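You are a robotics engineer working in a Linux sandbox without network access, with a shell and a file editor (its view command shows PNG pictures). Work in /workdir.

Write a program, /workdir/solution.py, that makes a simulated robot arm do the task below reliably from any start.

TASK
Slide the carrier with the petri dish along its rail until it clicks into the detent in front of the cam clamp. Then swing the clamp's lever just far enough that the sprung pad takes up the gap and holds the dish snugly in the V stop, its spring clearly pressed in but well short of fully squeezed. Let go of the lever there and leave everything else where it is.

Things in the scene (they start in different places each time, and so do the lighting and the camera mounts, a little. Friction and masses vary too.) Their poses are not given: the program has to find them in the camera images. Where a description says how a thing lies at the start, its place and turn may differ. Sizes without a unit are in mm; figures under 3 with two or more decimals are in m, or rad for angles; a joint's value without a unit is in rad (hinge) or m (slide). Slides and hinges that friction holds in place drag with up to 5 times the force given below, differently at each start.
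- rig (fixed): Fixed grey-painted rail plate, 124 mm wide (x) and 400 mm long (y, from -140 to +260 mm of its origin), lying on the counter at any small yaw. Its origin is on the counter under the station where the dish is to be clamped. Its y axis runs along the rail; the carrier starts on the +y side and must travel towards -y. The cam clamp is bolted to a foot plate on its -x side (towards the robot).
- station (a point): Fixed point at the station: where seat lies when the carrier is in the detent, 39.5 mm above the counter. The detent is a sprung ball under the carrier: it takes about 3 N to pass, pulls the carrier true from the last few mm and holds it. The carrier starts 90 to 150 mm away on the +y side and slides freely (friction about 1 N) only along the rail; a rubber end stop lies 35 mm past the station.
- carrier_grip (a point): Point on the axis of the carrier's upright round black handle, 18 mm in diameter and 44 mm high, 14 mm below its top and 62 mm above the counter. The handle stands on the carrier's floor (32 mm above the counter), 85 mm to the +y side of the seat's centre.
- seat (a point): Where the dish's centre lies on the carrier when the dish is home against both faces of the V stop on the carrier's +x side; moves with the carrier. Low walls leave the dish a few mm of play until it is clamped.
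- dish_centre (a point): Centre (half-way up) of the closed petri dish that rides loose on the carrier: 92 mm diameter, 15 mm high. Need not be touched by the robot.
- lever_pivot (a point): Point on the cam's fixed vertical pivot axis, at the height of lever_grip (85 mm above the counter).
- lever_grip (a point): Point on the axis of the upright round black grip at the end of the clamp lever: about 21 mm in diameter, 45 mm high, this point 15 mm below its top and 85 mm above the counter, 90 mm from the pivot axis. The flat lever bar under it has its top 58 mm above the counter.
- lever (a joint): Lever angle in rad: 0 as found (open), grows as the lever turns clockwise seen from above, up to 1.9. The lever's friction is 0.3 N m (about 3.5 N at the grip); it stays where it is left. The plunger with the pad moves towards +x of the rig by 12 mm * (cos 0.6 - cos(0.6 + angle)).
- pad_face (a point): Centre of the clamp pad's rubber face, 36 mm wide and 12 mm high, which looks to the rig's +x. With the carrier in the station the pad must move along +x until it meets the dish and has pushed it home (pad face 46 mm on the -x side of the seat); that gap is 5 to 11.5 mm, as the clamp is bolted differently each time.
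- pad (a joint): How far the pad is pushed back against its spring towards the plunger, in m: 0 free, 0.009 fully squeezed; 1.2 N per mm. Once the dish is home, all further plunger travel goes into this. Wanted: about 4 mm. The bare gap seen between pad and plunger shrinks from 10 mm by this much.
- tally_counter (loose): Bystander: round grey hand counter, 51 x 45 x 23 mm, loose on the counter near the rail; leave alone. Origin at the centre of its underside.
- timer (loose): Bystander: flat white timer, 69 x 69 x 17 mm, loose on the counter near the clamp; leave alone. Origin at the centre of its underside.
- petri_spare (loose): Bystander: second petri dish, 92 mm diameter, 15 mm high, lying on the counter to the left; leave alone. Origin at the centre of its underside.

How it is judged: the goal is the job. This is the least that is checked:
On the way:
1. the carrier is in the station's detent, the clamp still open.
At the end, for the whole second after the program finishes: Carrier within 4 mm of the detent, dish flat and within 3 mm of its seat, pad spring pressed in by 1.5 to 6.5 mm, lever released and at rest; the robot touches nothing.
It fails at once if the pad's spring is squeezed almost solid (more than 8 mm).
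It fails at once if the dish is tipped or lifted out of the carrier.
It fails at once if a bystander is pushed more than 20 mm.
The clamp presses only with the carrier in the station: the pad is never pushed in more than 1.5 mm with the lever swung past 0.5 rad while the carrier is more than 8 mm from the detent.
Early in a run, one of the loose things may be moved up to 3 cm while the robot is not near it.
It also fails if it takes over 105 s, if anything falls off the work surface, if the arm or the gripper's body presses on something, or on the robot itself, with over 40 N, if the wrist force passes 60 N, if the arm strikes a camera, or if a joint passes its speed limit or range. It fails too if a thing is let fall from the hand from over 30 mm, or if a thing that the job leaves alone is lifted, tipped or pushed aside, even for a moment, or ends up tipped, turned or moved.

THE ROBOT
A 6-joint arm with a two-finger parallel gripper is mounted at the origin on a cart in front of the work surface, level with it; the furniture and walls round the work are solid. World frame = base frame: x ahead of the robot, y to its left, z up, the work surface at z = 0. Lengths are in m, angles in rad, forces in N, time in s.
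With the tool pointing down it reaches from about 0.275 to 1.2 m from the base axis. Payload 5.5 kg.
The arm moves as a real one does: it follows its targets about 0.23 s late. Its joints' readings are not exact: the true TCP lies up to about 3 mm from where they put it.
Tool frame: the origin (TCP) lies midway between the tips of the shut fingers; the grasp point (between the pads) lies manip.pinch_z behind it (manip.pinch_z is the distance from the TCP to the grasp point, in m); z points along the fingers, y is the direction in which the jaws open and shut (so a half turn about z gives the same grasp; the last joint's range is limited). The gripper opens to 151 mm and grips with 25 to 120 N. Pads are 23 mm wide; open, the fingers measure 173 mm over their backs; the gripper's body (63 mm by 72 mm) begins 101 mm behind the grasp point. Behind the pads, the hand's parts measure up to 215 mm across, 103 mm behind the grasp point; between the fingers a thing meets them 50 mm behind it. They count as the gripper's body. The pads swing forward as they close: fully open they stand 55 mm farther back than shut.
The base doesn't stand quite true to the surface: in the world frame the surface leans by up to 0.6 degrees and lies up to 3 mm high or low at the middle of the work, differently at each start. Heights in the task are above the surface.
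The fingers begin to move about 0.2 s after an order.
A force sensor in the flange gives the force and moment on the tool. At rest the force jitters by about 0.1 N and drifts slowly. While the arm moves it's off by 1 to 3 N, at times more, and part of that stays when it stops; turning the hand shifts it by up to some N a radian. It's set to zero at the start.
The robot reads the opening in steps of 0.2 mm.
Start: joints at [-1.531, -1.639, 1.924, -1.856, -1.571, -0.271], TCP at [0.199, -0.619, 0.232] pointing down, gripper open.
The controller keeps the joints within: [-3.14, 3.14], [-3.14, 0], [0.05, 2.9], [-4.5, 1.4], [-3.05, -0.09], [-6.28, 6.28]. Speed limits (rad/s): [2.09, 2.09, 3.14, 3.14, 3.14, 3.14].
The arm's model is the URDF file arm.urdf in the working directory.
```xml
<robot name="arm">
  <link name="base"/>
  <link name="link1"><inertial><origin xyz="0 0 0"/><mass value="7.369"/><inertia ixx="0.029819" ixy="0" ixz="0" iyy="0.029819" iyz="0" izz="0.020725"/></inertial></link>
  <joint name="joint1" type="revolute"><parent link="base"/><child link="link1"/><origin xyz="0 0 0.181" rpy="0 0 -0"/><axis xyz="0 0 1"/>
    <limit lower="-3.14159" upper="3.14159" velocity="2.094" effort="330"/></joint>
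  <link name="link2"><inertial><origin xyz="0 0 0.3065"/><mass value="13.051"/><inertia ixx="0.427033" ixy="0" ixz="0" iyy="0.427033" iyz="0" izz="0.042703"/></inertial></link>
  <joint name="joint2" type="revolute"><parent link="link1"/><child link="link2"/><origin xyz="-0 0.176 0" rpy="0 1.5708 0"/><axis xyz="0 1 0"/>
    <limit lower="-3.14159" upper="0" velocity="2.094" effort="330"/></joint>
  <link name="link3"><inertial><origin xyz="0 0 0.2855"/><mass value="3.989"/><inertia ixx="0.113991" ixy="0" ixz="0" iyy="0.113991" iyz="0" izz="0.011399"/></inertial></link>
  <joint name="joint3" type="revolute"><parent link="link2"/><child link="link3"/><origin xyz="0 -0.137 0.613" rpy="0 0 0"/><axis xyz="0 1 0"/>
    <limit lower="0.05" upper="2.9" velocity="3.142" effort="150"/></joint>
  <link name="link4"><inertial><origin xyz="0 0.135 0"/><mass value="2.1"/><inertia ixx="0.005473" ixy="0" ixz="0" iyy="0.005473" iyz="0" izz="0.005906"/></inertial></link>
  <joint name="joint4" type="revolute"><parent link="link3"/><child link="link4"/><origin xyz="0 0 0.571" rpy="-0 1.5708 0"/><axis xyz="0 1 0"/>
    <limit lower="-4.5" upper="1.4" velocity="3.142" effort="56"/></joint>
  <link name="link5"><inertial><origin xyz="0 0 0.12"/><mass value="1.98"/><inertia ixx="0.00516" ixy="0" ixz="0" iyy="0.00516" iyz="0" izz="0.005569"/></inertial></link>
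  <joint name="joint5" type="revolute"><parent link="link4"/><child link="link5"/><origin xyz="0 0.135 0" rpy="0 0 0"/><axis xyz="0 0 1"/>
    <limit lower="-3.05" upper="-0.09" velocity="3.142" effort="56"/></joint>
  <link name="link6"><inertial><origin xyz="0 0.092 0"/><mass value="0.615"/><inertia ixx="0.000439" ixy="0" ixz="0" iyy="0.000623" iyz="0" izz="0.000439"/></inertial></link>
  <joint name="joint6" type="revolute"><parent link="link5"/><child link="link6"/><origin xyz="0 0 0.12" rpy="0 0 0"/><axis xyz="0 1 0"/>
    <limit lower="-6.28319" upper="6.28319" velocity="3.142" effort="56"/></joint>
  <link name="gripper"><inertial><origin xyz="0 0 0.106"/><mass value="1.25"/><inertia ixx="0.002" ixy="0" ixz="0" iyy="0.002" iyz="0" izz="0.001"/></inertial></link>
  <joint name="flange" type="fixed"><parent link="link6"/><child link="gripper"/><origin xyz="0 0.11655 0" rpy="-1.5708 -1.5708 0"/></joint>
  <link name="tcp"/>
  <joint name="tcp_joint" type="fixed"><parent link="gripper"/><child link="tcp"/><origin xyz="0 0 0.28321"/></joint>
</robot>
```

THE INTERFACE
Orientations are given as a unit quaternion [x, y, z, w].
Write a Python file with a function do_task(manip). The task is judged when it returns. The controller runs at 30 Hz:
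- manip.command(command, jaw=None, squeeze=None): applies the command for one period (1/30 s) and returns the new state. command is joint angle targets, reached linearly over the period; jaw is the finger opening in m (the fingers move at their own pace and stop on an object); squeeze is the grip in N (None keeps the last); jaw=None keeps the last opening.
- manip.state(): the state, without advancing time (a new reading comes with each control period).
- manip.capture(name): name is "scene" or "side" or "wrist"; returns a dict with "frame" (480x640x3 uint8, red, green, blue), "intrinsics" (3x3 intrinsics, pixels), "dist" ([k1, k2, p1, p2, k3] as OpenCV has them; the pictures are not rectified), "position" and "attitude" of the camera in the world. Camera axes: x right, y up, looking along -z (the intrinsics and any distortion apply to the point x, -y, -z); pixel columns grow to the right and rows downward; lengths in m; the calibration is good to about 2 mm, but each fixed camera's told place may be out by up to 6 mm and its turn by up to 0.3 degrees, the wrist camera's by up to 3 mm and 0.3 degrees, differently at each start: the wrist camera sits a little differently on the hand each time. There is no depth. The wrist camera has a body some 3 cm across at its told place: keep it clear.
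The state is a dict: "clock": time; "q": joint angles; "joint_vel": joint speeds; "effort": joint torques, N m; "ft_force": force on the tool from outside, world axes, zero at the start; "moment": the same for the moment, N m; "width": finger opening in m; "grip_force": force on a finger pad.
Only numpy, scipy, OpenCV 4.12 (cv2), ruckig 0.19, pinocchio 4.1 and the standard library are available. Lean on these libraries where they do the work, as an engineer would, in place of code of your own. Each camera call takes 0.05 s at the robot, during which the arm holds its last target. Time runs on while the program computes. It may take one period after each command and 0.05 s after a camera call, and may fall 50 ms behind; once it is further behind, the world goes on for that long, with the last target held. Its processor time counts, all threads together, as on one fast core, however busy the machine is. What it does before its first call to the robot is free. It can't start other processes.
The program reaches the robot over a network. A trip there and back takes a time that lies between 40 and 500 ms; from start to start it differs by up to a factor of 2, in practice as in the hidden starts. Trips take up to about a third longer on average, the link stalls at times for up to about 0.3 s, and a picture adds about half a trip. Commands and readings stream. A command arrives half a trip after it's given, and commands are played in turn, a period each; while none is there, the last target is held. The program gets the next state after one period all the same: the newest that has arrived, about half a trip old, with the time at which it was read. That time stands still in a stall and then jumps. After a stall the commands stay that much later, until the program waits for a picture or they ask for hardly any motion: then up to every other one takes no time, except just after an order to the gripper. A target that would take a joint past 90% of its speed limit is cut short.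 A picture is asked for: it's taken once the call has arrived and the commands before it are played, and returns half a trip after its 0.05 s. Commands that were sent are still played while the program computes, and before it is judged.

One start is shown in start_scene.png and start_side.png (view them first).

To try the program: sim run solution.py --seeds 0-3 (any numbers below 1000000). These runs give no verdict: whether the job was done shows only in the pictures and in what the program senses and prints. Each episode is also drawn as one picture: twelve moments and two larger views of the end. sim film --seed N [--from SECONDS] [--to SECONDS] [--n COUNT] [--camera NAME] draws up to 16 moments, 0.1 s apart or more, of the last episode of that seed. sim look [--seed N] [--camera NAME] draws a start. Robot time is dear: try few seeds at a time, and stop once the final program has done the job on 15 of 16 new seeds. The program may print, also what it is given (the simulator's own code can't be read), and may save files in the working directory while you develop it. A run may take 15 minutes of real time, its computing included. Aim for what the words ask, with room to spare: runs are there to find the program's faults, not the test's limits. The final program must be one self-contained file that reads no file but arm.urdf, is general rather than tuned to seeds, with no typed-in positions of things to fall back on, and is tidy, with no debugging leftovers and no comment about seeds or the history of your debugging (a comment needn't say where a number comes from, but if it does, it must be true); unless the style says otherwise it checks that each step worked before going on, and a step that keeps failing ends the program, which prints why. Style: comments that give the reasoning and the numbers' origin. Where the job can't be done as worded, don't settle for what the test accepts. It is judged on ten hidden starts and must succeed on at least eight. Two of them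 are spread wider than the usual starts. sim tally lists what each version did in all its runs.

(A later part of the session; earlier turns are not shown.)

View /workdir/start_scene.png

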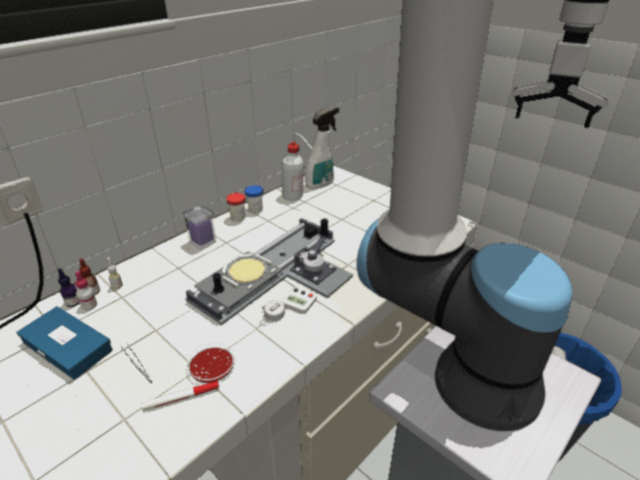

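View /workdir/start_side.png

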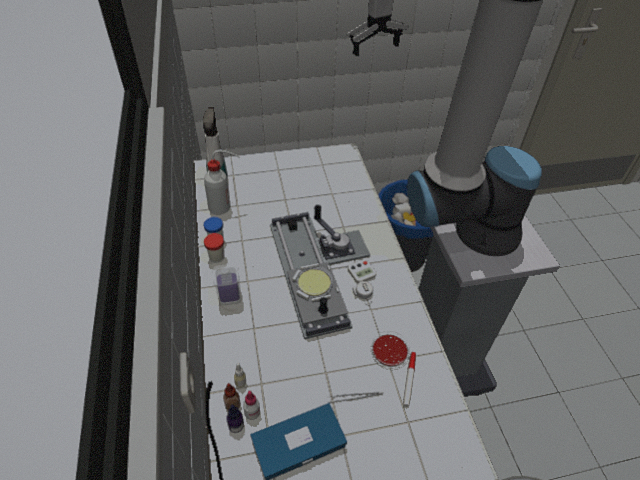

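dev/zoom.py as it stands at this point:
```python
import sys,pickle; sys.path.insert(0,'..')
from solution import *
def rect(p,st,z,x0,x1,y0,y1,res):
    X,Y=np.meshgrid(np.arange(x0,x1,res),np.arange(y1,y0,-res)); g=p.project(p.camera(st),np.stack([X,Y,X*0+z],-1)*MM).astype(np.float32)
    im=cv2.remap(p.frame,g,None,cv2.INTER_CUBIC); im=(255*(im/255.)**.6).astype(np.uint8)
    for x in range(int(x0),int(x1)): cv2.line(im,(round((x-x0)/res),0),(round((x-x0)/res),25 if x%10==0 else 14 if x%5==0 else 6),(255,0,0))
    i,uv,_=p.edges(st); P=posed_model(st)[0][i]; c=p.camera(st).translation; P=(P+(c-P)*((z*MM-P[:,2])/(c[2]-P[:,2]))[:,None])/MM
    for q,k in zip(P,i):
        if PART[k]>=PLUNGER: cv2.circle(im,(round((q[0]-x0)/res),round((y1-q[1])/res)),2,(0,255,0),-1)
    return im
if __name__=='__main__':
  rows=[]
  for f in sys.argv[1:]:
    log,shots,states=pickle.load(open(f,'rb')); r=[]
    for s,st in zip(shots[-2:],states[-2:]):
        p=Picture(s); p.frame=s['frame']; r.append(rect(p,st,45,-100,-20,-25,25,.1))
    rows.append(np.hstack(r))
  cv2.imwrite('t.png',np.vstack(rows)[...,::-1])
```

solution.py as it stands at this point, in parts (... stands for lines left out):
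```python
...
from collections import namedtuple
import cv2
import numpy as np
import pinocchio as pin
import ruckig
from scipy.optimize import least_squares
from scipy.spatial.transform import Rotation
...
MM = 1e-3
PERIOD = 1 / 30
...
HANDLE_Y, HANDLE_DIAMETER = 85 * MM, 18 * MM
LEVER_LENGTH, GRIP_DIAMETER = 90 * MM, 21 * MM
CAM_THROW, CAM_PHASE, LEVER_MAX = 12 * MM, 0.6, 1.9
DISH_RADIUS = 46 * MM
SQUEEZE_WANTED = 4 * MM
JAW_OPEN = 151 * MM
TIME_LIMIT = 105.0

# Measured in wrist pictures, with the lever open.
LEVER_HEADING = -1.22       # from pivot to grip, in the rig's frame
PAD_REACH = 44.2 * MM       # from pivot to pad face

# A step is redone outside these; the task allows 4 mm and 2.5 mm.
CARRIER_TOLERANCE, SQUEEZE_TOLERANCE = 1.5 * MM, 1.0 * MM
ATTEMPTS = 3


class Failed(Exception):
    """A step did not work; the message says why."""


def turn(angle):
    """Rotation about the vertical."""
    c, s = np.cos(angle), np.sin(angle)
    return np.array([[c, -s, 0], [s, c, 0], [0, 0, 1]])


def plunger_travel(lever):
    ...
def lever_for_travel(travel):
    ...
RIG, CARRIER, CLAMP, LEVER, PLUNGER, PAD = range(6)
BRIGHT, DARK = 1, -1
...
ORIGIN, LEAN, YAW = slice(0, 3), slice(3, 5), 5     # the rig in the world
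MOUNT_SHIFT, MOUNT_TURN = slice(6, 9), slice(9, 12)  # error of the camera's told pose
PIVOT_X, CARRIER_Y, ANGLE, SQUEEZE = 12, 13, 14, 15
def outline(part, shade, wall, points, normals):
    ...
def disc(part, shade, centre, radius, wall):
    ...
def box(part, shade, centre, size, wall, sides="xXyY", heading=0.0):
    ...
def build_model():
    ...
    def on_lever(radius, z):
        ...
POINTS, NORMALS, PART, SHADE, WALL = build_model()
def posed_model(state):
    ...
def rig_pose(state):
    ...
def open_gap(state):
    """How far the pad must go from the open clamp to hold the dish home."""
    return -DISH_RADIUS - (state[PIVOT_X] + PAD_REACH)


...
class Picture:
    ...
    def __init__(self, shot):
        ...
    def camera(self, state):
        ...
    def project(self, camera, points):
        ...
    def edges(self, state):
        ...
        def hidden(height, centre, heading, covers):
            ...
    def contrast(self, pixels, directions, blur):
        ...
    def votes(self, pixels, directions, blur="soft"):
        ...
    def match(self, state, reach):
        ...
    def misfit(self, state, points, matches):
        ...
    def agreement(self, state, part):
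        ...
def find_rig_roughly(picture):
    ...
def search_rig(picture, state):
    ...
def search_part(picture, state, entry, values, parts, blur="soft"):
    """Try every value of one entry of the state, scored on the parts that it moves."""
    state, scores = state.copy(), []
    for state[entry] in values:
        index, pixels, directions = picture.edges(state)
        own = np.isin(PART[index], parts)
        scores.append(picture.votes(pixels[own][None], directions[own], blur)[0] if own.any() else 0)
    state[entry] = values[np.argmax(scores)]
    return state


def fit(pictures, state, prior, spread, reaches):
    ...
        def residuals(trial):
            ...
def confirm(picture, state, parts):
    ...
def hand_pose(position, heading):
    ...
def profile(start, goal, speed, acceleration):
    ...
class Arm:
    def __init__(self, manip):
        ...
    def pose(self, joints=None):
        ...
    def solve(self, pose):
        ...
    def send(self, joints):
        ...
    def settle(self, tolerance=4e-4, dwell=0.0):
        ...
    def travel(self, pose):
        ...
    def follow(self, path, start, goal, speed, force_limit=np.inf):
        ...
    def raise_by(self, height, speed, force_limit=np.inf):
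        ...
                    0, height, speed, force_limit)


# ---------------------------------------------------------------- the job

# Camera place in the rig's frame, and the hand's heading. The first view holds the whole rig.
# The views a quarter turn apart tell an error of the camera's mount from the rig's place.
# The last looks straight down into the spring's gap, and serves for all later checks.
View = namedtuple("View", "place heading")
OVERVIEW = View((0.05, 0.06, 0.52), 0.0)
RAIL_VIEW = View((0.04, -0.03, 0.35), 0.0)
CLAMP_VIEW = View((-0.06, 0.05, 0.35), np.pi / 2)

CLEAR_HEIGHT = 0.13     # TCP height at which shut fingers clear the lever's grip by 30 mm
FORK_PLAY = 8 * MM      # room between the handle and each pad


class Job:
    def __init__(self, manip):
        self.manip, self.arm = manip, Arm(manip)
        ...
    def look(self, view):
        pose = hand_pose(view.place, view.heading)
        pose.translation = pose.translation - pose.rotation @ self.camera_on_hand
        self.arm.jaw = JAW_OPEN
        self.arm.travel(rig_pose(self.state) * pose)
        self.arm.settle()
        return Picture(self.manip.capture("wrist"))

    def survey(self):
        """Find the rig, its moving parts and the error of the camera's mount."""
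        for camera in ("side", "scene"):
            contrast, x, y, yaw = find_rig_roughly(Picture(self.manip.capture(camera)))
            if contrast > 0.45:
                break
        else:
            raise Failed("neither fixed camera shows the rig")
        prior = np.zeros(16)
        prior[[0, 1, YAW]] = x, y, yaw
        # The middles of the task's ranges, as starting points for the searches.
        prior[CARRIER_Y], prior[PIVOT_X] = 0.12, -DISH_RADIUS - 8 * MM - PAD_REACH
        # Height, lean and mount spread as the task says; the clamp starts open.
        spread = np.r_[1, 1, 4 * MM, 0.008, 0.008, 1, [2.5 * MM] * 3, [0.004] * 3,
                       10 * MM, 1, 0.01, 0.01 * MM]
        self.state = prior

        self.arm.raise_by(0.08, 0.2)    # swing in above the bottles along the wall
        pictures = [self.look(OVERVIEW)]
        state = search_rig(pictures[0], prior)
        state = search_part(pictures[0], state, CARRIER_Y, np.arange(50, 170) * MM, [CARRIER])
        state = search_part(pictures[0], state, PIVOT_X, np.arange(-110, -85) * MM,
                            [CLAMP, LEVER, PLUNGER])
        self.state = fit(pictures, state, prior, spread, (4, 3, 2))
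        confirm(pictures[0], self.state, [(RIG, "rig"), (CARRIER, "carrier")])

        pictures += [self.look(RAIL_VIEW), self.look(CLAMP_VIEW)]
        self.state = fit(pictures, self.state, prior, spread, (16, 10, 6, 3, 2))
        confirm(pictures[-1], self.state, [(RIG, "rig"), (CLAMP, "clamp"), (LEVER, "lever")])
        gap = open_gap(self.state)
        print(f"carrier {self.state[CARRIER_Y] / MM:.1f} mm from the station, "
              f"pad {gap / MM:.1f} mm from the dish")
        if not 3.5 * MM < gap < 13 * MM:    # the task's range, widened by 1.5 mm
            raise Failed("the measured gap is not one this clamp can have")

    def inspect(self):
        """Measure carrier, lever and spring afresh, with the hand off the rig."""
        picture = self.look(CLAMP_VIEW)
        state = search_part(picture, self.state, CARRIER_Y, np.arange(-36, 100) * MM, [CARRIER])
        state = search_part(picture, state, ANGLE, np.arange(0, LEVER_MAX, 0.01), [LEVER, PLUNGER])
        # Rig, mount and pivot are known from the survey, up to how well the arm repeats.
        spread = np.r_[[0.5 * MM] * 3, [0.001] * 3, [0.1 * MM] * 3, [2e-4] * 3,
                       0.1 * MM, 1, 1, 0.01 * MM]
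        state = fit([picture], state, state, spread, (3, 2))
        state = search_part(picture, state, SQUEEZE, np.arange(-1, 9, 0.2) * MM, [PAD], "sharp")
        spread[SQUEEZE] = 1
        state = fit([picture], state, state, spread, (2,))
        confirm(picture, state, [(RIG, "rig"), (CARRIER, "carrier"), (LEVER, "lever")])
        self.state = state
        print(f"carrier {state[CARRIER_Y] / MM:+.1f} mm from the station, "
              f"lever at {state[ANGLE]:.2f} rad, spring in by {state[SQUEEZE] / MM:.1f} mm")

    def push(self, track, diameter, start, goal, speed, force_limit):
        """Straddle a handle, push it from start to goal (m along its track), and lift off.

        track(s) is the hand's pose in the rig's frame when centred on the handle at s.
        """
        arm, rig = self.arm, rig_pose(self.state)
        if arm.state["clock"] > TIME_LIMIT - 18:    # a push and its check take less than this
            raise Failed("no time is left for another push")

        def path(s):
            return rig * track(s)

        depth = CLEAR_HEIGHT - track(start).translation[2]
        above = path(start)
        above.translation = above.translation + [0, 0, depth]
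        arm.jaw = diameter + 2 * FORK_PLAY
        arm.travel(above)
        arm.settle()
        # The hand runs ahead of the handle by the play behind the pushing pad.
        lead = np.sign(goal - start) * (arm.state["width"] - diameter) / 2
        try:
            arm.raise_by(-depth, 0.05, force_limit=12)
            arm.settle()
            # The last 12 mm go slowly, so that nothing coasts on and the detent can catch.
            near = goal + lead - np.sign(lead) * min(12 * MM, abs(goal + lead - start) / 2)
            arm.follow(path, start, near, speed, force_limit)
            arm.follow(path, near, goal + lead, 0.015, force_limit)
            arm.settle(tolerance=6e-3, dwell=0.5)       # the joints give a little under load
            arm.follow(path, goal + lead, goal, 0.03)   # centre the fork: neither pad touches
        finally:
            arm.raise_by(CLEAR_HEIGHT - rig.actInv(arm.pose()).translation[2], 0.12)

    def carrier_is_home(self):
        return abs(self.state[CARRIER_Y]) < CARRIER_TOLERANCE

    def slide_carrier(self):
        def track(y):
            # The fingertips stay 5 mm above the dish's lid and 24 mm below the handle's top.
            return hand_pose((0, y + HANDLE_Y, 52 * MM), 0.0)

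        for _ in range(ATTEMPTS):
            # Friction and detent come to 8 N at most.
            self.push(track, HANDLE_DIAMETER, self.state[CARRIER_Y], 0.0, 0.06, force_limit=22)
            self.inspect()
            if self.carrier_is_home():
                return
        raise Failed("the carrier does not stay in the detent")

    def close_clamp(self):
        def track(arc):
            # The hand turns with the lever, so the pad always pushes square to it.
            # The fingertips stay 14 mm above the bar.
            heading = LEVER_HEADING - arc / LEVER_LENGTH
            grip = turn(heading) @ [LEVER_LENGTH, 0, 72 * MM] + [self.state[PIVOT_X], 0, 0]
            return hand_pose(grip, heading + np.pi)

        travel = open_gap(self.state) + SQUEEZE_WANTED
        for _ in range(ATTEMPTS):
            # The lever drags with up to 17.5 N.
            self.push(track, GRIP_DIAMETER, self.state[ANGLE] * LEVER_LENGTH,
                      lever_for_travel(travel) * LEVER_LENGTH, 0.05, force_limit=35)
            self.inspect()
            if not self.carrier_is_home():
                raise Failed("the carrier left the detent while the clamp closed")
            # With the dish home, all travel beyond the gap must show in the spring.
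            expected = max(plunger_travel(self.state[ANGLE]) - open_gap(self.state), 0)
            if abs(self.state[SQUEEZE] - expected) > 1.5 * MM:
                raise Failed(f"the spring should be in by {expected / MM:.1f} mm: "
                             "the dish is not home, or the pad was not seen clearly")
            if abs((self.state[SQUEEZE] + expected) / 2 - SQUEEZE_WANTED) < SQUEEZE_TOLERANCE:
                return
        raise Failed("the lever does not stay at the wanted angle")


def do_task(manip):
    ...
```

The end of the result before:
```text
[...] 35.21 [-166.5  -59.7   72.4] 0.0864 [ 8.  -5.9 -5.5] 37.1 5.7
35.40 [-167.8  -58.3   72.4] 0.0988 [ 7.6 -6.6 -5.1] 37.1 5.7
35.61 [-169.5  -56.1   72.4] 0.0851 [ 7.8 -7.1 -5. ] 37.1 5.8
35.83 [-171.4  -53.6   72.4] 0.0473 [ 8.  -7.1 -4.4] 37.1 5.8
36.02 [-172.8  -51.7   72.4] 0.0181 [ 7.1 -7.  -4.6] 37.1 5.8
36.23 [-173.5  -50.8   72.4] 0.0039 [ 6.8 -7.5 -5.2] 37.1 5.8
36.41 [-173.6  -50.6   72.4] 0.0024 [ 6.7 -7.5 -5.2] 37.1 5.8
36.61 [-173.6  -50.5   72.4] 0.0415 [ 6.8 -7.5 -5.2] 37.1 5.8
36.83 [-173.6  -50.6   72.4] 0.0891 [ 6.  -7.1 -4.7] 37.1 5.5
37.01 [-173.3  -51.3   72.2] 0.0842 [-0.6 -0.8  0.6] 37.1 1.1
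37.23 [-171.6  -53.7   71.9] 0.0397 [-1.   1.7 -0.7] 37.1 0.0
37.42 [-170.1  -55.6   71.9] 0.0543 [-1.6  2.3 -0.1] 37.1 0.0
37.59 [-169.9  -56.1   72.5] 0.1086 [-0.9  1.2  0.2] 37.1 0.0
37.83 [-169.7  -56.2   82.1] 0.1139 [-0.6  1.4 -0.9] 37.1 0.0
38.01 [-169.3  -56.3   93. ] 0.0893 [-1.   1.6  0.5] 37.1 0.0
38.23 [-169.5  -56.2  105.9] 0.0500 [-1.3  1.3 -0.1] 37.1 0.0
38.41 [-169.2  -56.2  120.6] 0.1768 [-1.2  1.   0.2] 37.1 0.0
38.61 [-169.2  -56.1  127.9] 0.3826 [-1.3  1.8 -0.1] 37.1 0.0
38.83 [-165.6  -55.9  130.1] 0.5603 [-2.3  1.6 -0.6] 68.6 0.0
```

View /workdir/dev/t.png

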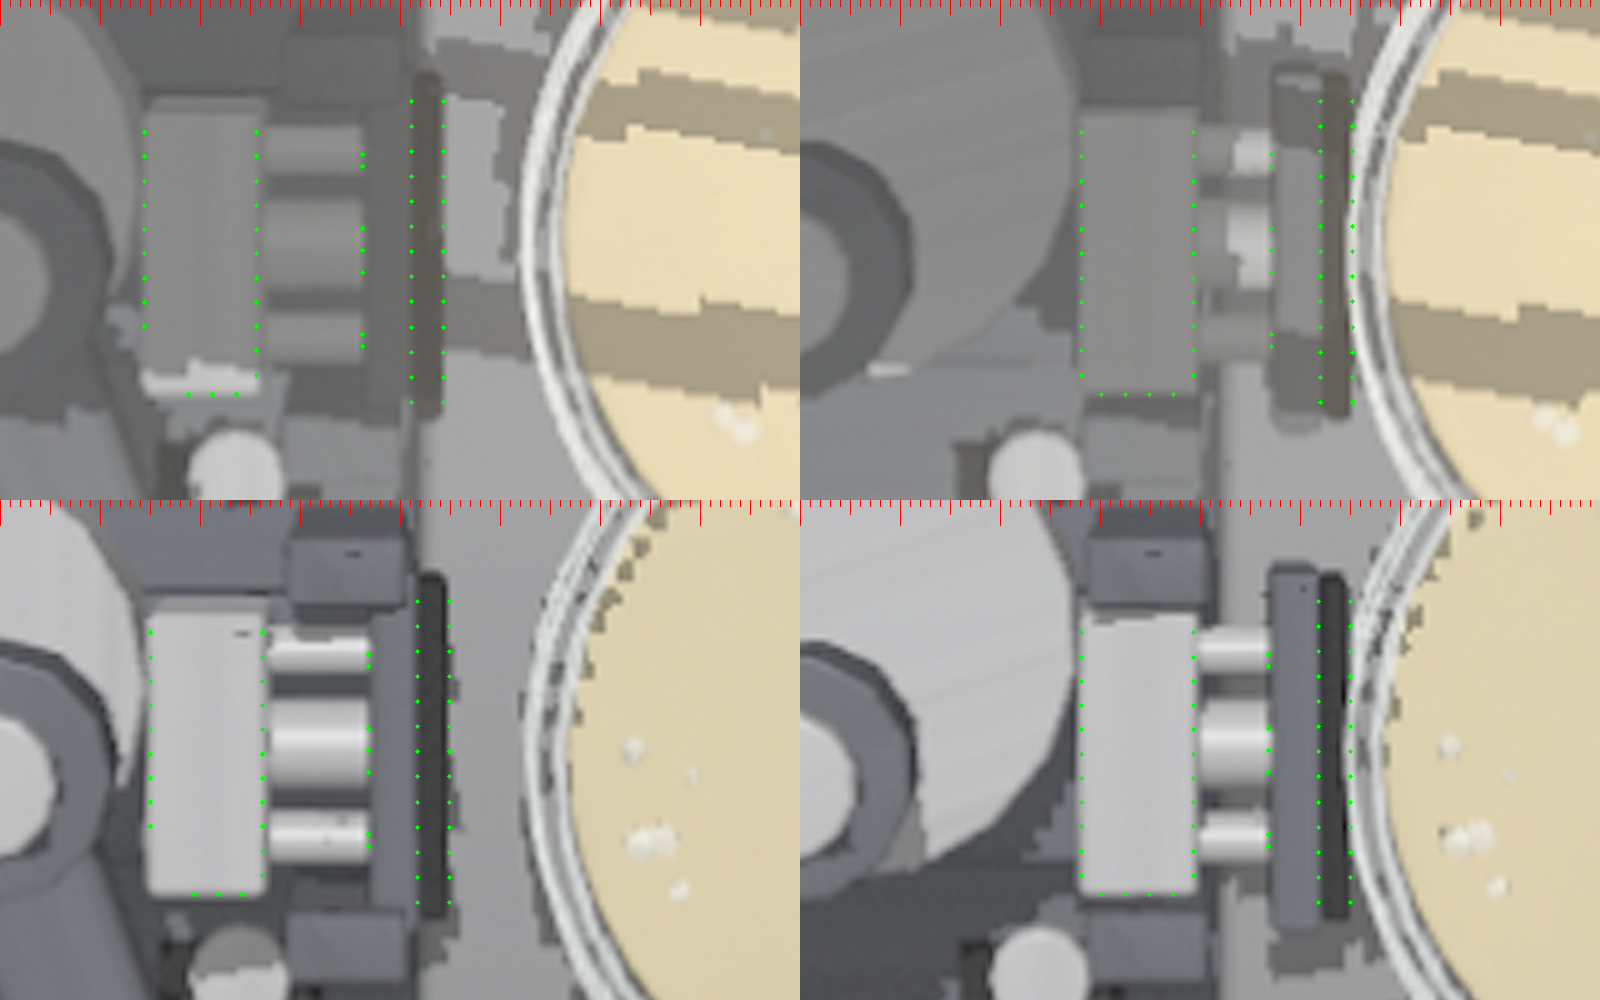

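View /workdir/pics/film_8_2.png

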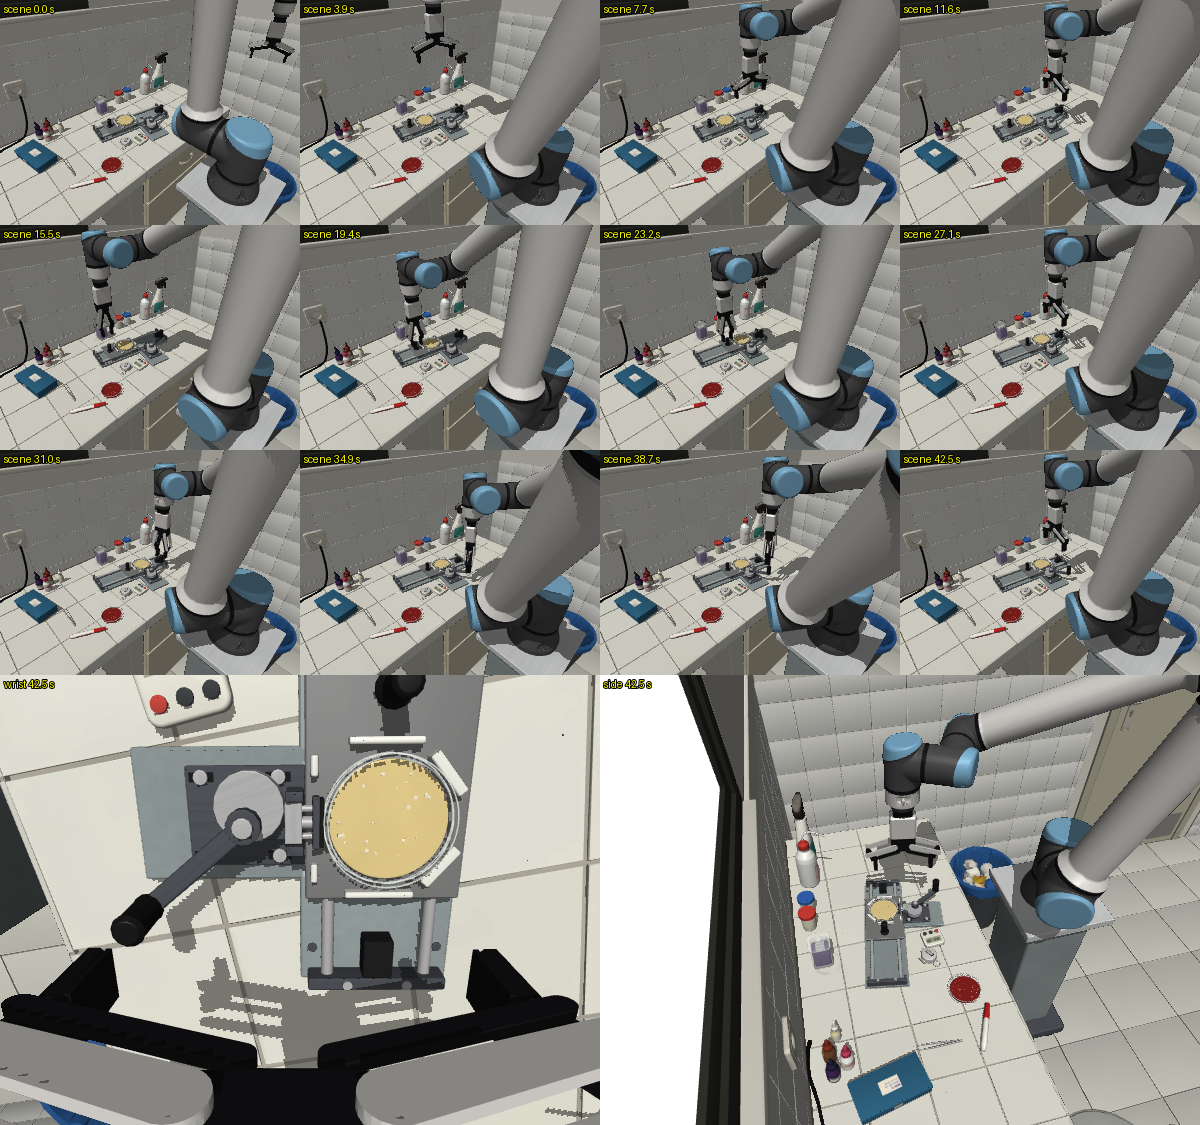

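```bash
cd /workdir; python3 - <<'E'
s=open('solution.py').read()
def rep(a,b):
    global s
    assert s.count(a)==1,a
    s=s.replace(a,b)
rep('''# Measured in wrist pictures, with the lever open.
LEVER_HEADING = -1.22       # from pivot to grip, in the rig's frame
PAD_REACH = 44.2 * MM       # from pivot to pad face
''','''# Measured in wrist pictures.
LEVER_HEADING = -1.22       # from pivot to grip with the lever open, in the rig's frame
PAD_REACH = 44.2 * MM       # from pivot to pad face with the lever open
SEATING = 0.9 * MM          # a pressing pad stands this far past the dish's nominal rim
''')
rep('''    return -DISH_RADIUS - (state[PIVOT_X] + PAD_REACH)''','''    return SEATING - DISH_RADIUS - (state[PIVOT_X] + PAD_REACH)''')
rep('''CLAMP_VIEW = View((-0.06, 0.05, 0.35), np.pi / 2)
''','''CLAMP_VIEW = View((-0.06, 0.05, 0.35), np.pi / 2)
SECOND_LOOK = View((-0.05, 0.03, 0.37), np.pi / 2)      # moves the arm's shadow
''')
a=s.index("    def survey(self):"); b=s.index("    def push(self")
s=s[:a]+'''    def survey(self):
        """Find the rig, its moving parts and the error of the camera's mount."""
        # Both fixed cameras take their picture now, before the arm gets in their way.
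        shots = [self.manip.capture(camera) for camera in ("side", "scene")]
        self.arm.raise_by(0.08, 0.2)    # swing in above the bottles along the wall
        first_to_work(self.survey_from, shots)
        print(f"carrier {self.state[CARRIER_Y] / MM:.1f} mm from the station, "
              f"pad {open_gap(self.state) / MM:.1f} mm from holding the dish")

    def survey_from(self, shot):
        contrast, x, y, yaw = find_rig_roughly(Picture(shot))
        if contrast < 0.35:     # the rig gives about 0.7 in the side camera, 0.4 to 0.6 in the other
            raise Failed("the fixed camera does not show the rig")
        prior = np.zeros(16)
        prior[[0, 1, YAW]] = x, y, yaw
        # The middles of the task's ranges, as starting points for the searches.
        prior[CARRIER_Y], prior[PIVOT_X] = 0.12, -DISH_RADIUS - 8 * MM - PAD_REACH
        # Height, lean and mount spread about as the task says; the clamp starts open.
        spread = np.r_[1, 1, 4 * MM, 0.008, 0.008, 1, [2.5 * MM] * 3, [0.004] * 3,
                       10 * MM, 1, 0.01, 0.01 * MM]
        self.state = prior

        pictures = [self.look(OVERVIEW)]
        state = search_rig(pictures[0], prior)
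        state = search_part(pictures[0], state, CARRIER_Y, np.arange(50, 170) * MM, [CARRIER])
        state = search_part(pictures[0], state, PIVOT_X, np.arange(-110, -85) * MM,
                            [CLAMP, LEVER, PLUNGER])
        self.state = fit(pictures, state, prior, spread, (4, 3, 2))
        confirm(pictures[0], self.state, [(RIG, "rig"), (CARRIER, "carrier")])

        # The mount's error, unknown so far, shifts the turned view by up to some 15 pixels.
        pictures += [self.look(RAIL_VIEW), self.look(CLAMP_VIEW)]
        self.state = fit(pictures, self.state, prior, spread, (16, 10, 6, 3, 2))
        confirm(pictures[-1], self.state, [(RIG, "rig"), (CLAMP, "clamp"), (LEVER, "lever")])
        if not 0 < open_gap(self.state) < plunger_travel(LEVER_MAX) - SQUEEZE_WANTED:
            raise Failed("the measured gap is not one this clamp can close")

    def inspect(self):
        """Measure carrier, lever and spring afresh, with the hand off the rig."""
        first_to_work(self.inspect_from, (CLAMP_VIEW, SECOND_LOOK))
        print(f"carrier {self.state[CARRIER_Y] / MM:+.1f} mm from the station, lever at "
              f"{self.state[ANGLE]:.2f} rad, spring in by {self.state[SQUEEZE] / MM:.1f} mm")

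    def inspect_from(self, view):
        picture = self.look(view)
        state = search_part(picture, self.state, CARRIER_Y, np.arange(-36, 130) * MM, [CARRIER])
        state = search_part(picture, state, ANGLE, np.arange(0, LEVER_MAX, 0.01), [LEVER, PLUNGER])
        # Rig, mount and pivot are known from the survey, up to how well the arm repeats.
        spread = np.r_[[0.5 * MM] * 3, [0.001] * 3, [0.1 * MM] * 3, [2e-4] * 3,
                       0.1 * MM, 1, 1, 0.01 * MM]
        state = fit([picture], state, state, spread, (3, 2))
        state = search_part(picture, state, SQUEEZE, np.arange(-1, 9, 0.2) * MM, [PAD], "sharp")
        spread[SQUEEZE] = 1
        state = fit([picture], state, state, spread, (2,))
        confirm(picture, state, [(RIG, "rig"), (CARRIER, "carrier"), (LEVER, "lever"), (PAD, "pad")])
        # With the dish home, all travel beyond the gap must show in the spring, and no more.
        expected = max(plunger_travel(state[ANGLE]) - open_gap(state), 0)
        if abs(state[SQUEEZE] - expected) > 1.5 * MM:
            raise Failed(f"the spring looks {state[SQUEEZE] / MM:.1f} mm in, but with the dish "
                         f"home it would be {expected / MM:.1f} mm")
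        self.state = state

'''+s[b:]
rep('''def turn(angle):''','''def first_to_work(step, options):
    """Do the step with each option in turn until one works; the last failure stands."""
    for option in options[:-1]:
        try:
            return step(option)
        except Failed as reason:
            print(f"trying again: {reason}")
    return step(options[-1])


def turn(angle):''')
rep('''        for _ in range(ATTEMPTS):
            # Friction and detent come to 8 N at most.
            self.push(track, HANDLE_DIAMETER, self.state[CARRIER_Y], 0.0, 0.06, force_limit=22)
            self.inspect()
            if self.carrier_is_home():
                return
''','''        aim = 0.0
        for _ in range(ATTEMPTS):
            # Friction and detent come to about 8 N at most.
            self.push(track, HANDLE_DIAMETER, self.state[CARRIER_Y], aim, 0.06, force_limit=22)
            self.inspect()
            if self.carrier_is_home():
                return
            # A small miss is the arm's own error and would come again: aim off by as much.
            aim -= np.clip(self.state[CARRIER_Y], -3 * MM, 3 * MM)
''')
a=s.index("            # With the dish home, all travel beyond the gap must show in the spring.\n"); b=s.index('        raise Failed("the lever does not stay')
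s=s[:a]+'''            shortfall = SQUEEZE_WANTED - self.state[SQUEEZE]
            if abs(shortfall) < SQUEEZE_TOLERANCE:
                return
            travel += np.clip(shortfall, -1.5 * MM, 1.5 * MM)   # bounded, to stay far from solid
'''+s[b:]
rep("# The last looks straight down into the spring's gap, and serves for all later checks.","# The clamp view looks down into the spring's gap, and serves for all later checks.")
open('solution.py','w').write(s)
E
sed -i "s/shots\[1\]\['position'\]/shots[1]['position']/" dev/rec.txt
cat solution.py dev/rec.txt > trial.py; sim run trial.py --seeds 10-13
```

```text
seed 10: ran (47.54 s, 1.18 s of it while the program computed)
  peaks (forces smoothed over 0.04 s; joint_speed as a share of its limit): {'wrist_N': 11.17, 'joint_speed': 0.51}
  printed:
    carrier 147.6 mm from the station, pad 9.4 mm from holding the dish
        [0.5596, -0.0009, -0.0017, 0.0021, 0.0018, -0.144, 0.0001, -0.0026, -0.0015, -0.0011, 0.0032, 0.0115, -0.0987, 0.1476, -0.0019, 0.0]
    carrier +0.0 mm from the station, lever at 0.00 rad, spring in by 0.0 mm
       t 30.7 [0.95, 0.98, 0.98, 0.92, 0.91, 1.0] expected -9.37 want angle 1.264 0.0
    carrier +0.0 mm from the station, lever at 1.26 rad, spring in by 3.5 mm
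       t 45.0 [0.97, 0.98, 1.0, 0.88, 1.0, 0.88] expected 3.92 want angle 1.263 1.256
    done: the dish is clamped in the station
        dev/r_711082.pkl
seed 11: ran (46.21 s, 1.32 s of it while the program computed)
  peaks (forces smoothed over 0.04 s; joint_speed as a share of its limit): {'wrist_N': 15.81, 'joint_speed': 0.51}
  printed:
    carrier 103.4 mm from the station, pad 9.8 mm from holding the dish
        [0.6138, 0.0151, -0.0035, -0.0072, -0.004, 0.153, -0.0012, -0.0029, -0.003, -0.0012, -0.0048, 0.0091, -0.0991, 0.1034, -0.0001, 0.0]
    carrier +0.1 mm from the station, lever at 0.00 rad, spring in by 0.3 mm
       t 29.4 [0.86, 1.0, 0.96, 1.0, 0.91, 1.0] expected -9.78 want angle 1.301 0.003
    carrier +0.1 mm from the station, lever at 1.29 rad, spring in by 3.7 mm
       t 43.7 [0.88, 1.0, 0.89, 0.99, 0.96, 0.88] expected 3.85 want angle 1.306 1.293
    done: the dish is clamped in the station
        dev/r_690629.pkl
seed 12: ran (43.07 s, 1.03 s of it while the program computed)
  peaks (forces smoothed over 0.04 s; joint_speed as a share of its limit): {'wrist_N': 13.5, 'joint_speed': 0.52}
  printed:
    carrier 126.2 mm from the station, pad 11.7 mm from holding the dish
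        [0.6099, -0.0383, 0.0011, -0.0064, -0.011, -0.1229, -0.0016, -0.0005, 0.0005, -0.0015, 0.0032, 0.0083, -0.101, 0.1262, -0.0027, 0.0]
    carrier +0.1 mm from the station, lever at 0.00 rad, spring in by 0.1 mm
       t 27.1 [0.91, 0.99, 1.0, 1.0, 0.96, 1.0] expected -11.6 want angle 1.465 0.0
    carrier +0.1 mm from the station, lever at 1.45 rad, spring in by 3.9 mm
       t 40.9 [0.92, 0.99, 1.0, 0.96, 1.0, 0.91] expected 3.89 want angle 1.466 1.455
    done: the dish is clamped in the station
        dev/r_705368.pkl
seed 13: ran (44.45 s, 1.18 s of it while the program computed)
  peaks (forces smoothed over 0.04 s; joint_speed as a share of its limit): {'wrist_N': 13.96, 'joint_speed': 0.52}
  printed:
    carrier 147.7 mm from the station, pad 9.2 mm from holding the dish
        [0.5565, -0.066, -0.0007, 0.002, 0.0013, 0.0161, -0.002, -0.0014, -0.0007, -0.0042, -0.0033, 0.009, -0.0985, 0.1477, -0.0014, 0.0]
    carrier +0.0 mm from the station, lever at 0.00 rad, spring in by 0.1 mm
       t 28.8 [0.94, 0.97, 1.0, 1.0, 0.87, 1.0] expected -9.12 want angle 1.243 0.001
    carrier +0.0 mm from the station, lever at 1.23 rad, spring in by 3.6 mm
       t 42.3 [0.96, 0.97, 0.98, 0.93, 1.0, 0.88] expected 3.86 want angle 1.244 1.231
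    done: the dish is clamped in the station
        dev/r_722559.pkl
seed 10 drawn, picture: /workdir/pics/film_12_10.png
seed 11 drawn, picture: /workdir/pics/film_12_11.png
seed 12 drawn, picture: /workdir/pics/film_12_12.png
seed 13 drawn, picture: /workdir/pics/film_12_13.png
4 run
```

```bash
cd /workdir/dev; cat > chk.py <<'E'
import sys,pickle; sys.path.insert(0,'..')
from solution import *
from zoom import rect
M=pin.buildModelFromUrdf('../arm.urdf');D=M.createData();F=M.getFrameId('tcp'); ims=[]
for f in sys.argv[1:]:
    log,shots,states=pickle.load(open(f,'rb')); rig=rig_pose(states[0]); st=states[0]; P=[]
    for q,s in log: pin.framesForwardKinematics(M,D,s['q']); P.append(rig.actInv(D.oMf[F]).translation/MM)
    P=np.array(P); G=np.array([s['grip_force'] for q,s in log]); Fz=np.array([s['ft_force'] for q,s in log])@rig.rotation
    car=(P[:,2]<54); lev=(abs(P[:,2]-72)<2)&(P[:,0]<-50); i=np.flatnonzero(car&(G>.1))[0]; k=np.flatnonzero(lev&(G>.5))[0]
    print(f,'finger force outside pushes',G[~car&~lev].max().round(2),'carrier max',G[car].max().round(1),'lever max',G[lev].max().round(1),'contact y err',(P[i,1]+8-85-st[CARRIER_Y]/MM).round(1),'rough',[round(find_rig_roughly(Picture(s))[0],2) for s in shots[1:3]])
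    p=Picture(shots[-1]); p.frame=shots[-1]['frame']; ims.append(rect(p,states[-1],45,-85,65,-60,60,.2))
while len(ims)%2: ims.append(ims[0]*0)
cv2.imwrite('t.png',np.vstack([np.hstack(ims[i:i+2]) for i in range(0,len(ims),2)])[...,::-1])
E
python3 chk.py r_711082.pkl r_690629.pkl r_705368.pkl r_722559.pkl
```

View /workdir/dev/t.png

View /workdir/pics/film_12_12.png

```text
r_711082.pkl finger force outside pushes 0.0 carrier max 2.5 lever max 5.1 contact y err 0.4 rough [0.71, 0.64]
r_690629.pkl finger force outside pushes 0.0 carrier max 2.3 lever max 6.3 contact y err 0.4 rough [0.6, 0.54]
r_705368.pkl finger force outside pushes 0.0 carrier max 2.3 lever max 6.0 contact y err 0.3 rough [0.69, 0.58]
r_722559.pkl finger force outside pushes 0.0 carrier max 2.2 lever max 6.1 contact y err 0.4 rough [0.72, 0.54]
```

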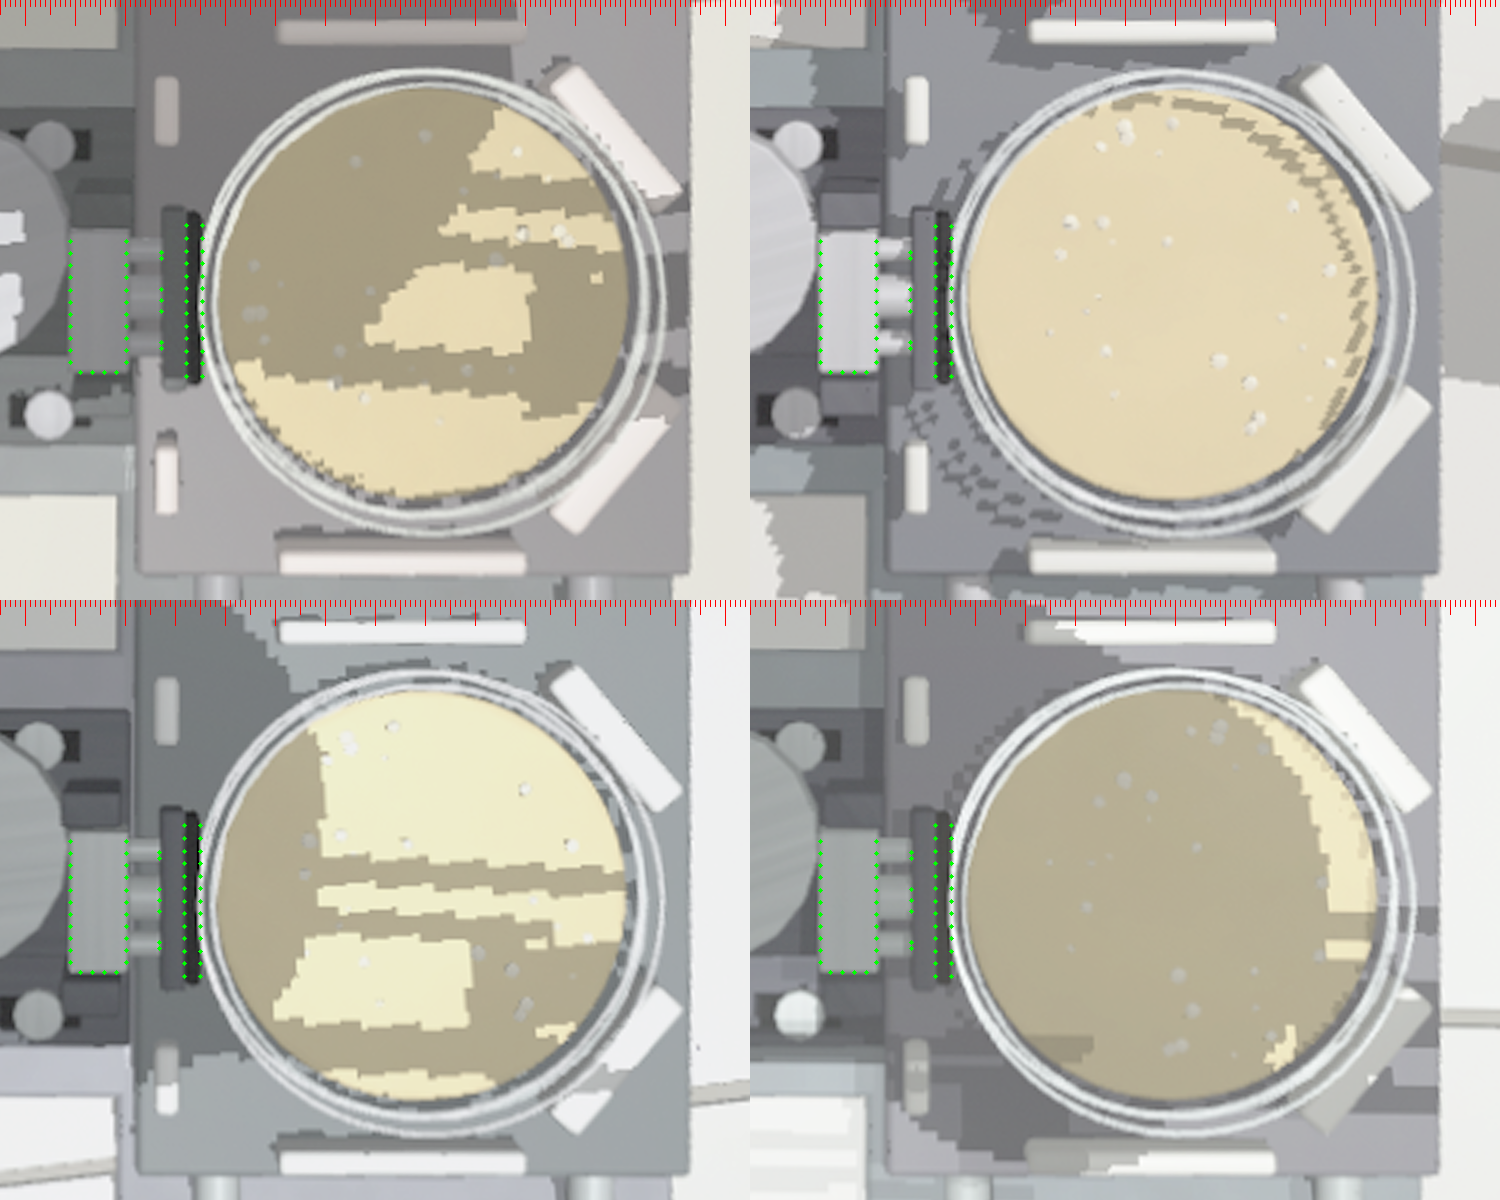

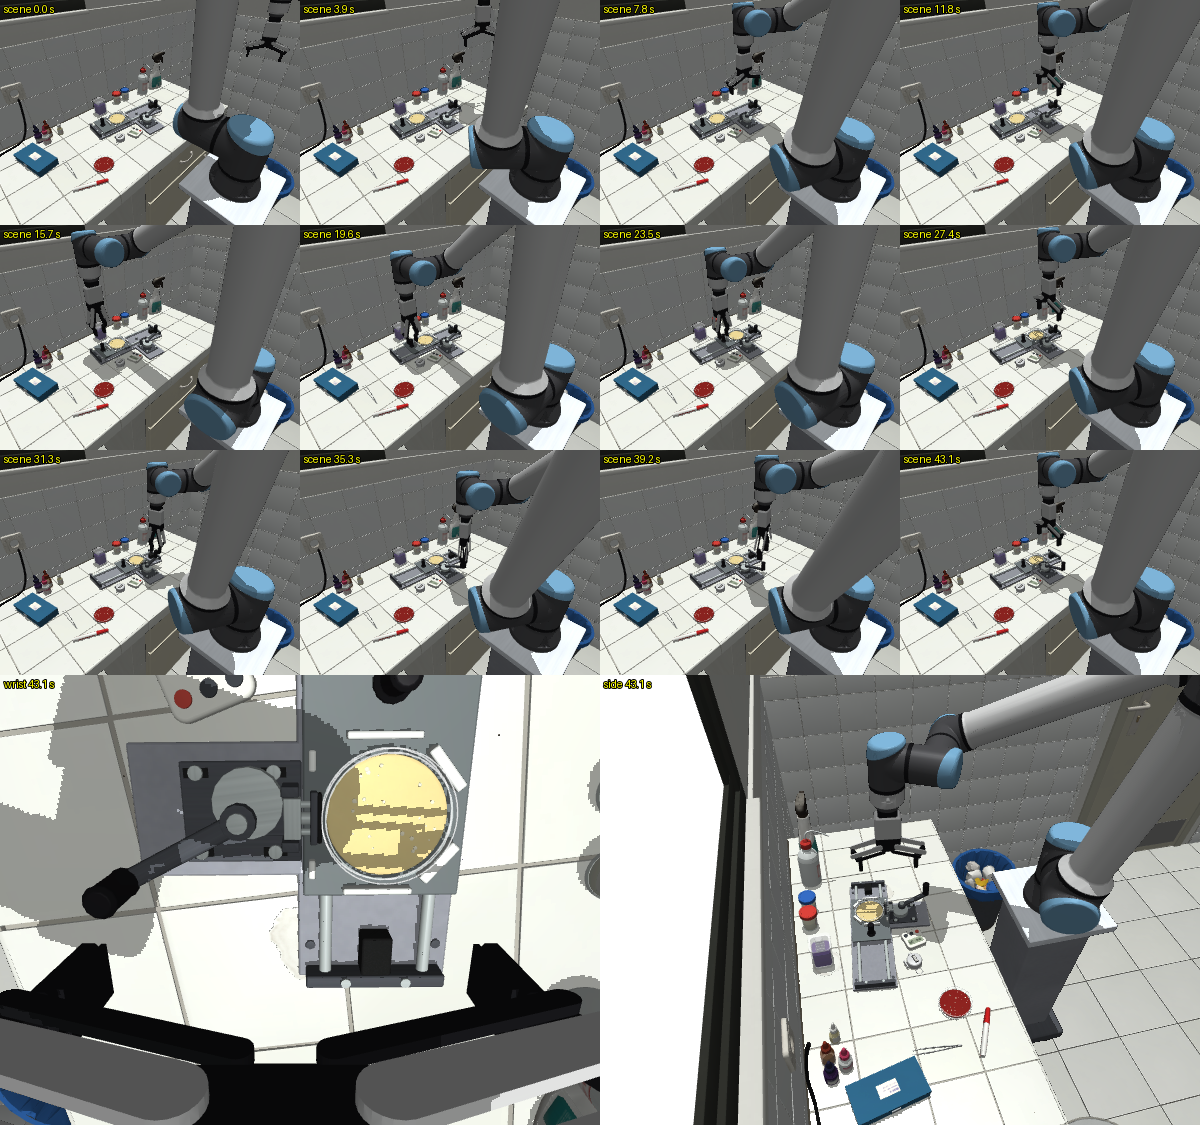

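```bash
cd /workdir; python3 - <<'E'
s=open('solution.py').read()
def rep(a,b):
    global s
    assert s.count(a)==1,a
    s=s.replace(a,b)
rep("SEATING = 0.9 * MM ","SEATING = 1.1 * MM ")
rep('''    for state[entry] in values:
        index, pixels, directions = picture.edges(state)
        own = np.isin(PART[index], parts)
        scores.append(picture.votes(pixels[own][None], directions[own], blur)[0] if own.any() else 0)
''','''    # A part almost out of sight could match by chance with the few points that are left.
    enough = np.isin(PART, parts).sum() / 4
    for value in values:
        state[entry] = value
        index, pixels, directions = picture.edges(state)
        own = np.isin(PART[index], parts)
        in_sight = own.sum() >= enough
        scores.append(picture.votes(pixels[own][None], directions[own], blur)[0] if in_sight else 0)
''')
open('solution.py','w').write(s)
E
cd dev; cat > stress.py <<'E'
import sys,pickle,io,contextlib; sys.path.insert(0,'..')
from solution import *
rng=np.random.default_rng(0)
def deg(s,mode):
    f=s['frame'].astype(np.float32)
    if mode=='dark': f=f*.45+rng.normal(0,2,f.shape)
    if mode=='blur': f=cv2.GaussianBlur(f,(0,0),1.1)+rng.normal(0,2,f.shape)
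    if mode=='noise': f=f+rng.normal(0,6,f.shape)
    if mode=='bright': f=f*1.6
    if mode=='haze': f=f*.55+70
    return dict(s,frame=np.clip(f,0,255).astype(np.uint8))
for f in sys.argv[1:]:
    log,shots,states=pickle.load(open(f,'rb'))
    for mode in('none','scene','dark','blur','noise','bright','haze'):
        S=[deg(s,mode) for s in shots]; j=Job.__new__(Job); it=iter(S[3:]); j.look=lambda v:Picture(next(it))
        try:
            j.survey_from(S[2 if mode=='scene' else 1]); a=j.state.copy(); j.inspect_from(0); b=j.state.copy(); j.inspect_from(0); c=j.state
            p=Picture(S[-1])
            print(f,mode,'dpos',((a-states[0])[:3]/MM).round(1),'gap %.1f car %.1f sq %.1f %.1f ang %.3f'%(open_gap(a)/MM,b[CARRIER_Y]/MM,b[SQUEEZE]/MM,c[SQUEEZE]/MM,c[ANGLE]),'min agree %.2f'%min(p.agreement(c,k) for k in range(6)))
        except Failed as e: print(f,mode,'FAIL',e)
E
for f in r_711082.pkl r_690629.pkl r_705368.pkl r_722559.pkl; do OMP_NUM_THREADS=1 python3 stress.py $f > $f.txt & done; wait; cat r_*.txt
```

```text
r_690629.pkl none dpos [0. 0. 0.] gap 10.0 car 0.1 sq 0.3 3.7 ang 1.293 min agree 0.88
r_705368.pkl none dpos [0. 0. 0.] gap 11.9 car 0.1 sq 0.1 3.9 ang 1.455 min agree 0.91
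r_705368.pkl scene dpos [-0.  0.  0.] gap 11.9 car 0.1 sq 0.1 3.9 ang 1.455 min agree 0.91
r_705368.pkl dark dpos [-0. -0.  0.] gap 11.9 car 0.0 sq 0.1 3.9 ang 1.455 min agree 0.91
r_705368.pkl blur dpos [ 0.  -0.  -0.2] gap 11.9 car 0.1 sq 0.1 3.9 ang 1.457 min agree 0.82
r_705368.pkl noise dpos [ 0. -0. -0.] gap 11.9 car 0.0 sq 0.1 3.9 ang 1.455 min agree 0.91
r_705368.pkl bright dpos [0. 0. 0.] gap 11.9 car 0.0 sq 0.1 3.9 ang 1.455 min agree 0.85
r_705368.pkl haze dpos [-0.  0.  0.] gap 11.9 car 0.1 sq 0.1 3.9 ang 1.454 min agree 0.91
r_711082.pkl none dpos [0. 0. 0.] gap 9.6 car 0.0 sq 0.0 3.5 ang 1.256 min agree 0.88
r_711082.pkl scene dpos [ 0. -0.  0.] gap 9.6 car 0.0 sq 0.0 3.5 ang 1.256 min agree 0.88
r_711082.pkl dark dpos [-0. -0. -0.] gap 9.6 car 0.0 sq 0.0 3.6 ang 1.256 min agree 0.88
r_711082.pkl blur dpos [ 0.  -0.  -0.1] gap 9.6 car 0.0 sq 0.0 3.5 ang 1.256 min agree 0.73
r_711082.pkl noise dpos [ 0.  0. -0.] gap 9.6 car 0.0 sq 0.0 3.6 ang 1.256 min agree 0.88
r_711082.pkl bright dpos [-0.   0.1  0.1] gap 9.6 car -0.0 sq 0.1 3.6 ang 1.257 min agree 0.88
r_711082.pkl haze FAIL the fixed camera does not show the rig
r_722559.pkl none dpos [0. 0. 0.] gap 9.4 car 0.0 sq 0.1 3.6 ang 1.231 min agree 0.88
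r_722559.pkl scene dpos [-0. -0.  0.] gap 9.4 car 0.0 sq 0.1 3.6 ang 1.231 min agree 0.88
r_722559.pkl dark dpos [-0.  0.  0.] gap 9.4 car 0.0 sq 0.1 3.6 ang 1.231 min agree 0.82
r_722559.pkl blur dpos [ 0.   0.  -0.1] gap 9.4 car 0.1 sq 0.1 3.6 ang 1.231 min agree 0.82
r_722559.pkl noise dpos [-0.  0.  0.] gap 9.4 car 0.0 sq 0.1 3.6 ang 1.231 min agree 0.85
r_722559.pkl bright dpos [-0.   0.1  0.1] gap 9.4 car 0.1 sq 0.1 3.6 ang 1.232 min agree 0.85
r_722559.pkl haze dpos [-0.  0.  0.] gap 9.4 car 0.0 sq 0.1 3.6 ang 1.231 min agree 0.85
Traceback (most recent call last):
  File "/workdir/dev/stress.py", line 17, in <module>
    j.survey_from(S[2 if mode=='scene' else 1]); a=j.state.copy(); j.inspect_from(0); b=j.state.copy(); j.inspect_from(0); c=j.state
    ~~~~~~~~~~~~~^^^^^^^^^^^^^^^^^^^^^^^^^^^^^^
  File "/workdir/dev/../solution.py", line 518, in survey_from
    state = search_rig(pictures[0], prior)
  File "/workdir/dev/../solution.py", line 330, in search_rig
    votes = picture.votes(pixels, directions[fixed])
  File "/workdir/dev/../solution.py", line 256, in votes
    return np.clip(self.contrast(pixels, directions, blur), 0, 0.06).mean(-1)
                   ~~~~~~~~~~~~~^^^^^^^^^^^^^^^^^^^^^^^^^^
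  File "/workdir/dev/../solution.py", line 250, in contrast
    gx, gy = (cv2.remap(g, grid, None, cv2.INTER_LINEAR) for g in self.gradients[blur])
    ^^^^^^
  File "/workdir/dev/../solution.py", line 250, in <genexpr>
    gx, gy = (cv2.remap(g, grid, None, cv2.INTER_LINEAR) for g in self.gradients[blur])
              ~~~~~~~~~^^^^^^^^^^^^^^^^^^^^^^^^^^^^^^^^^
cv2.error: OpenCV(4.12.0) /io/opencv/modules/imgproc/src/imgwarp.cpp:1703: error: (-215:Assertion failed) !_map1.empty() in function 'remap'
```

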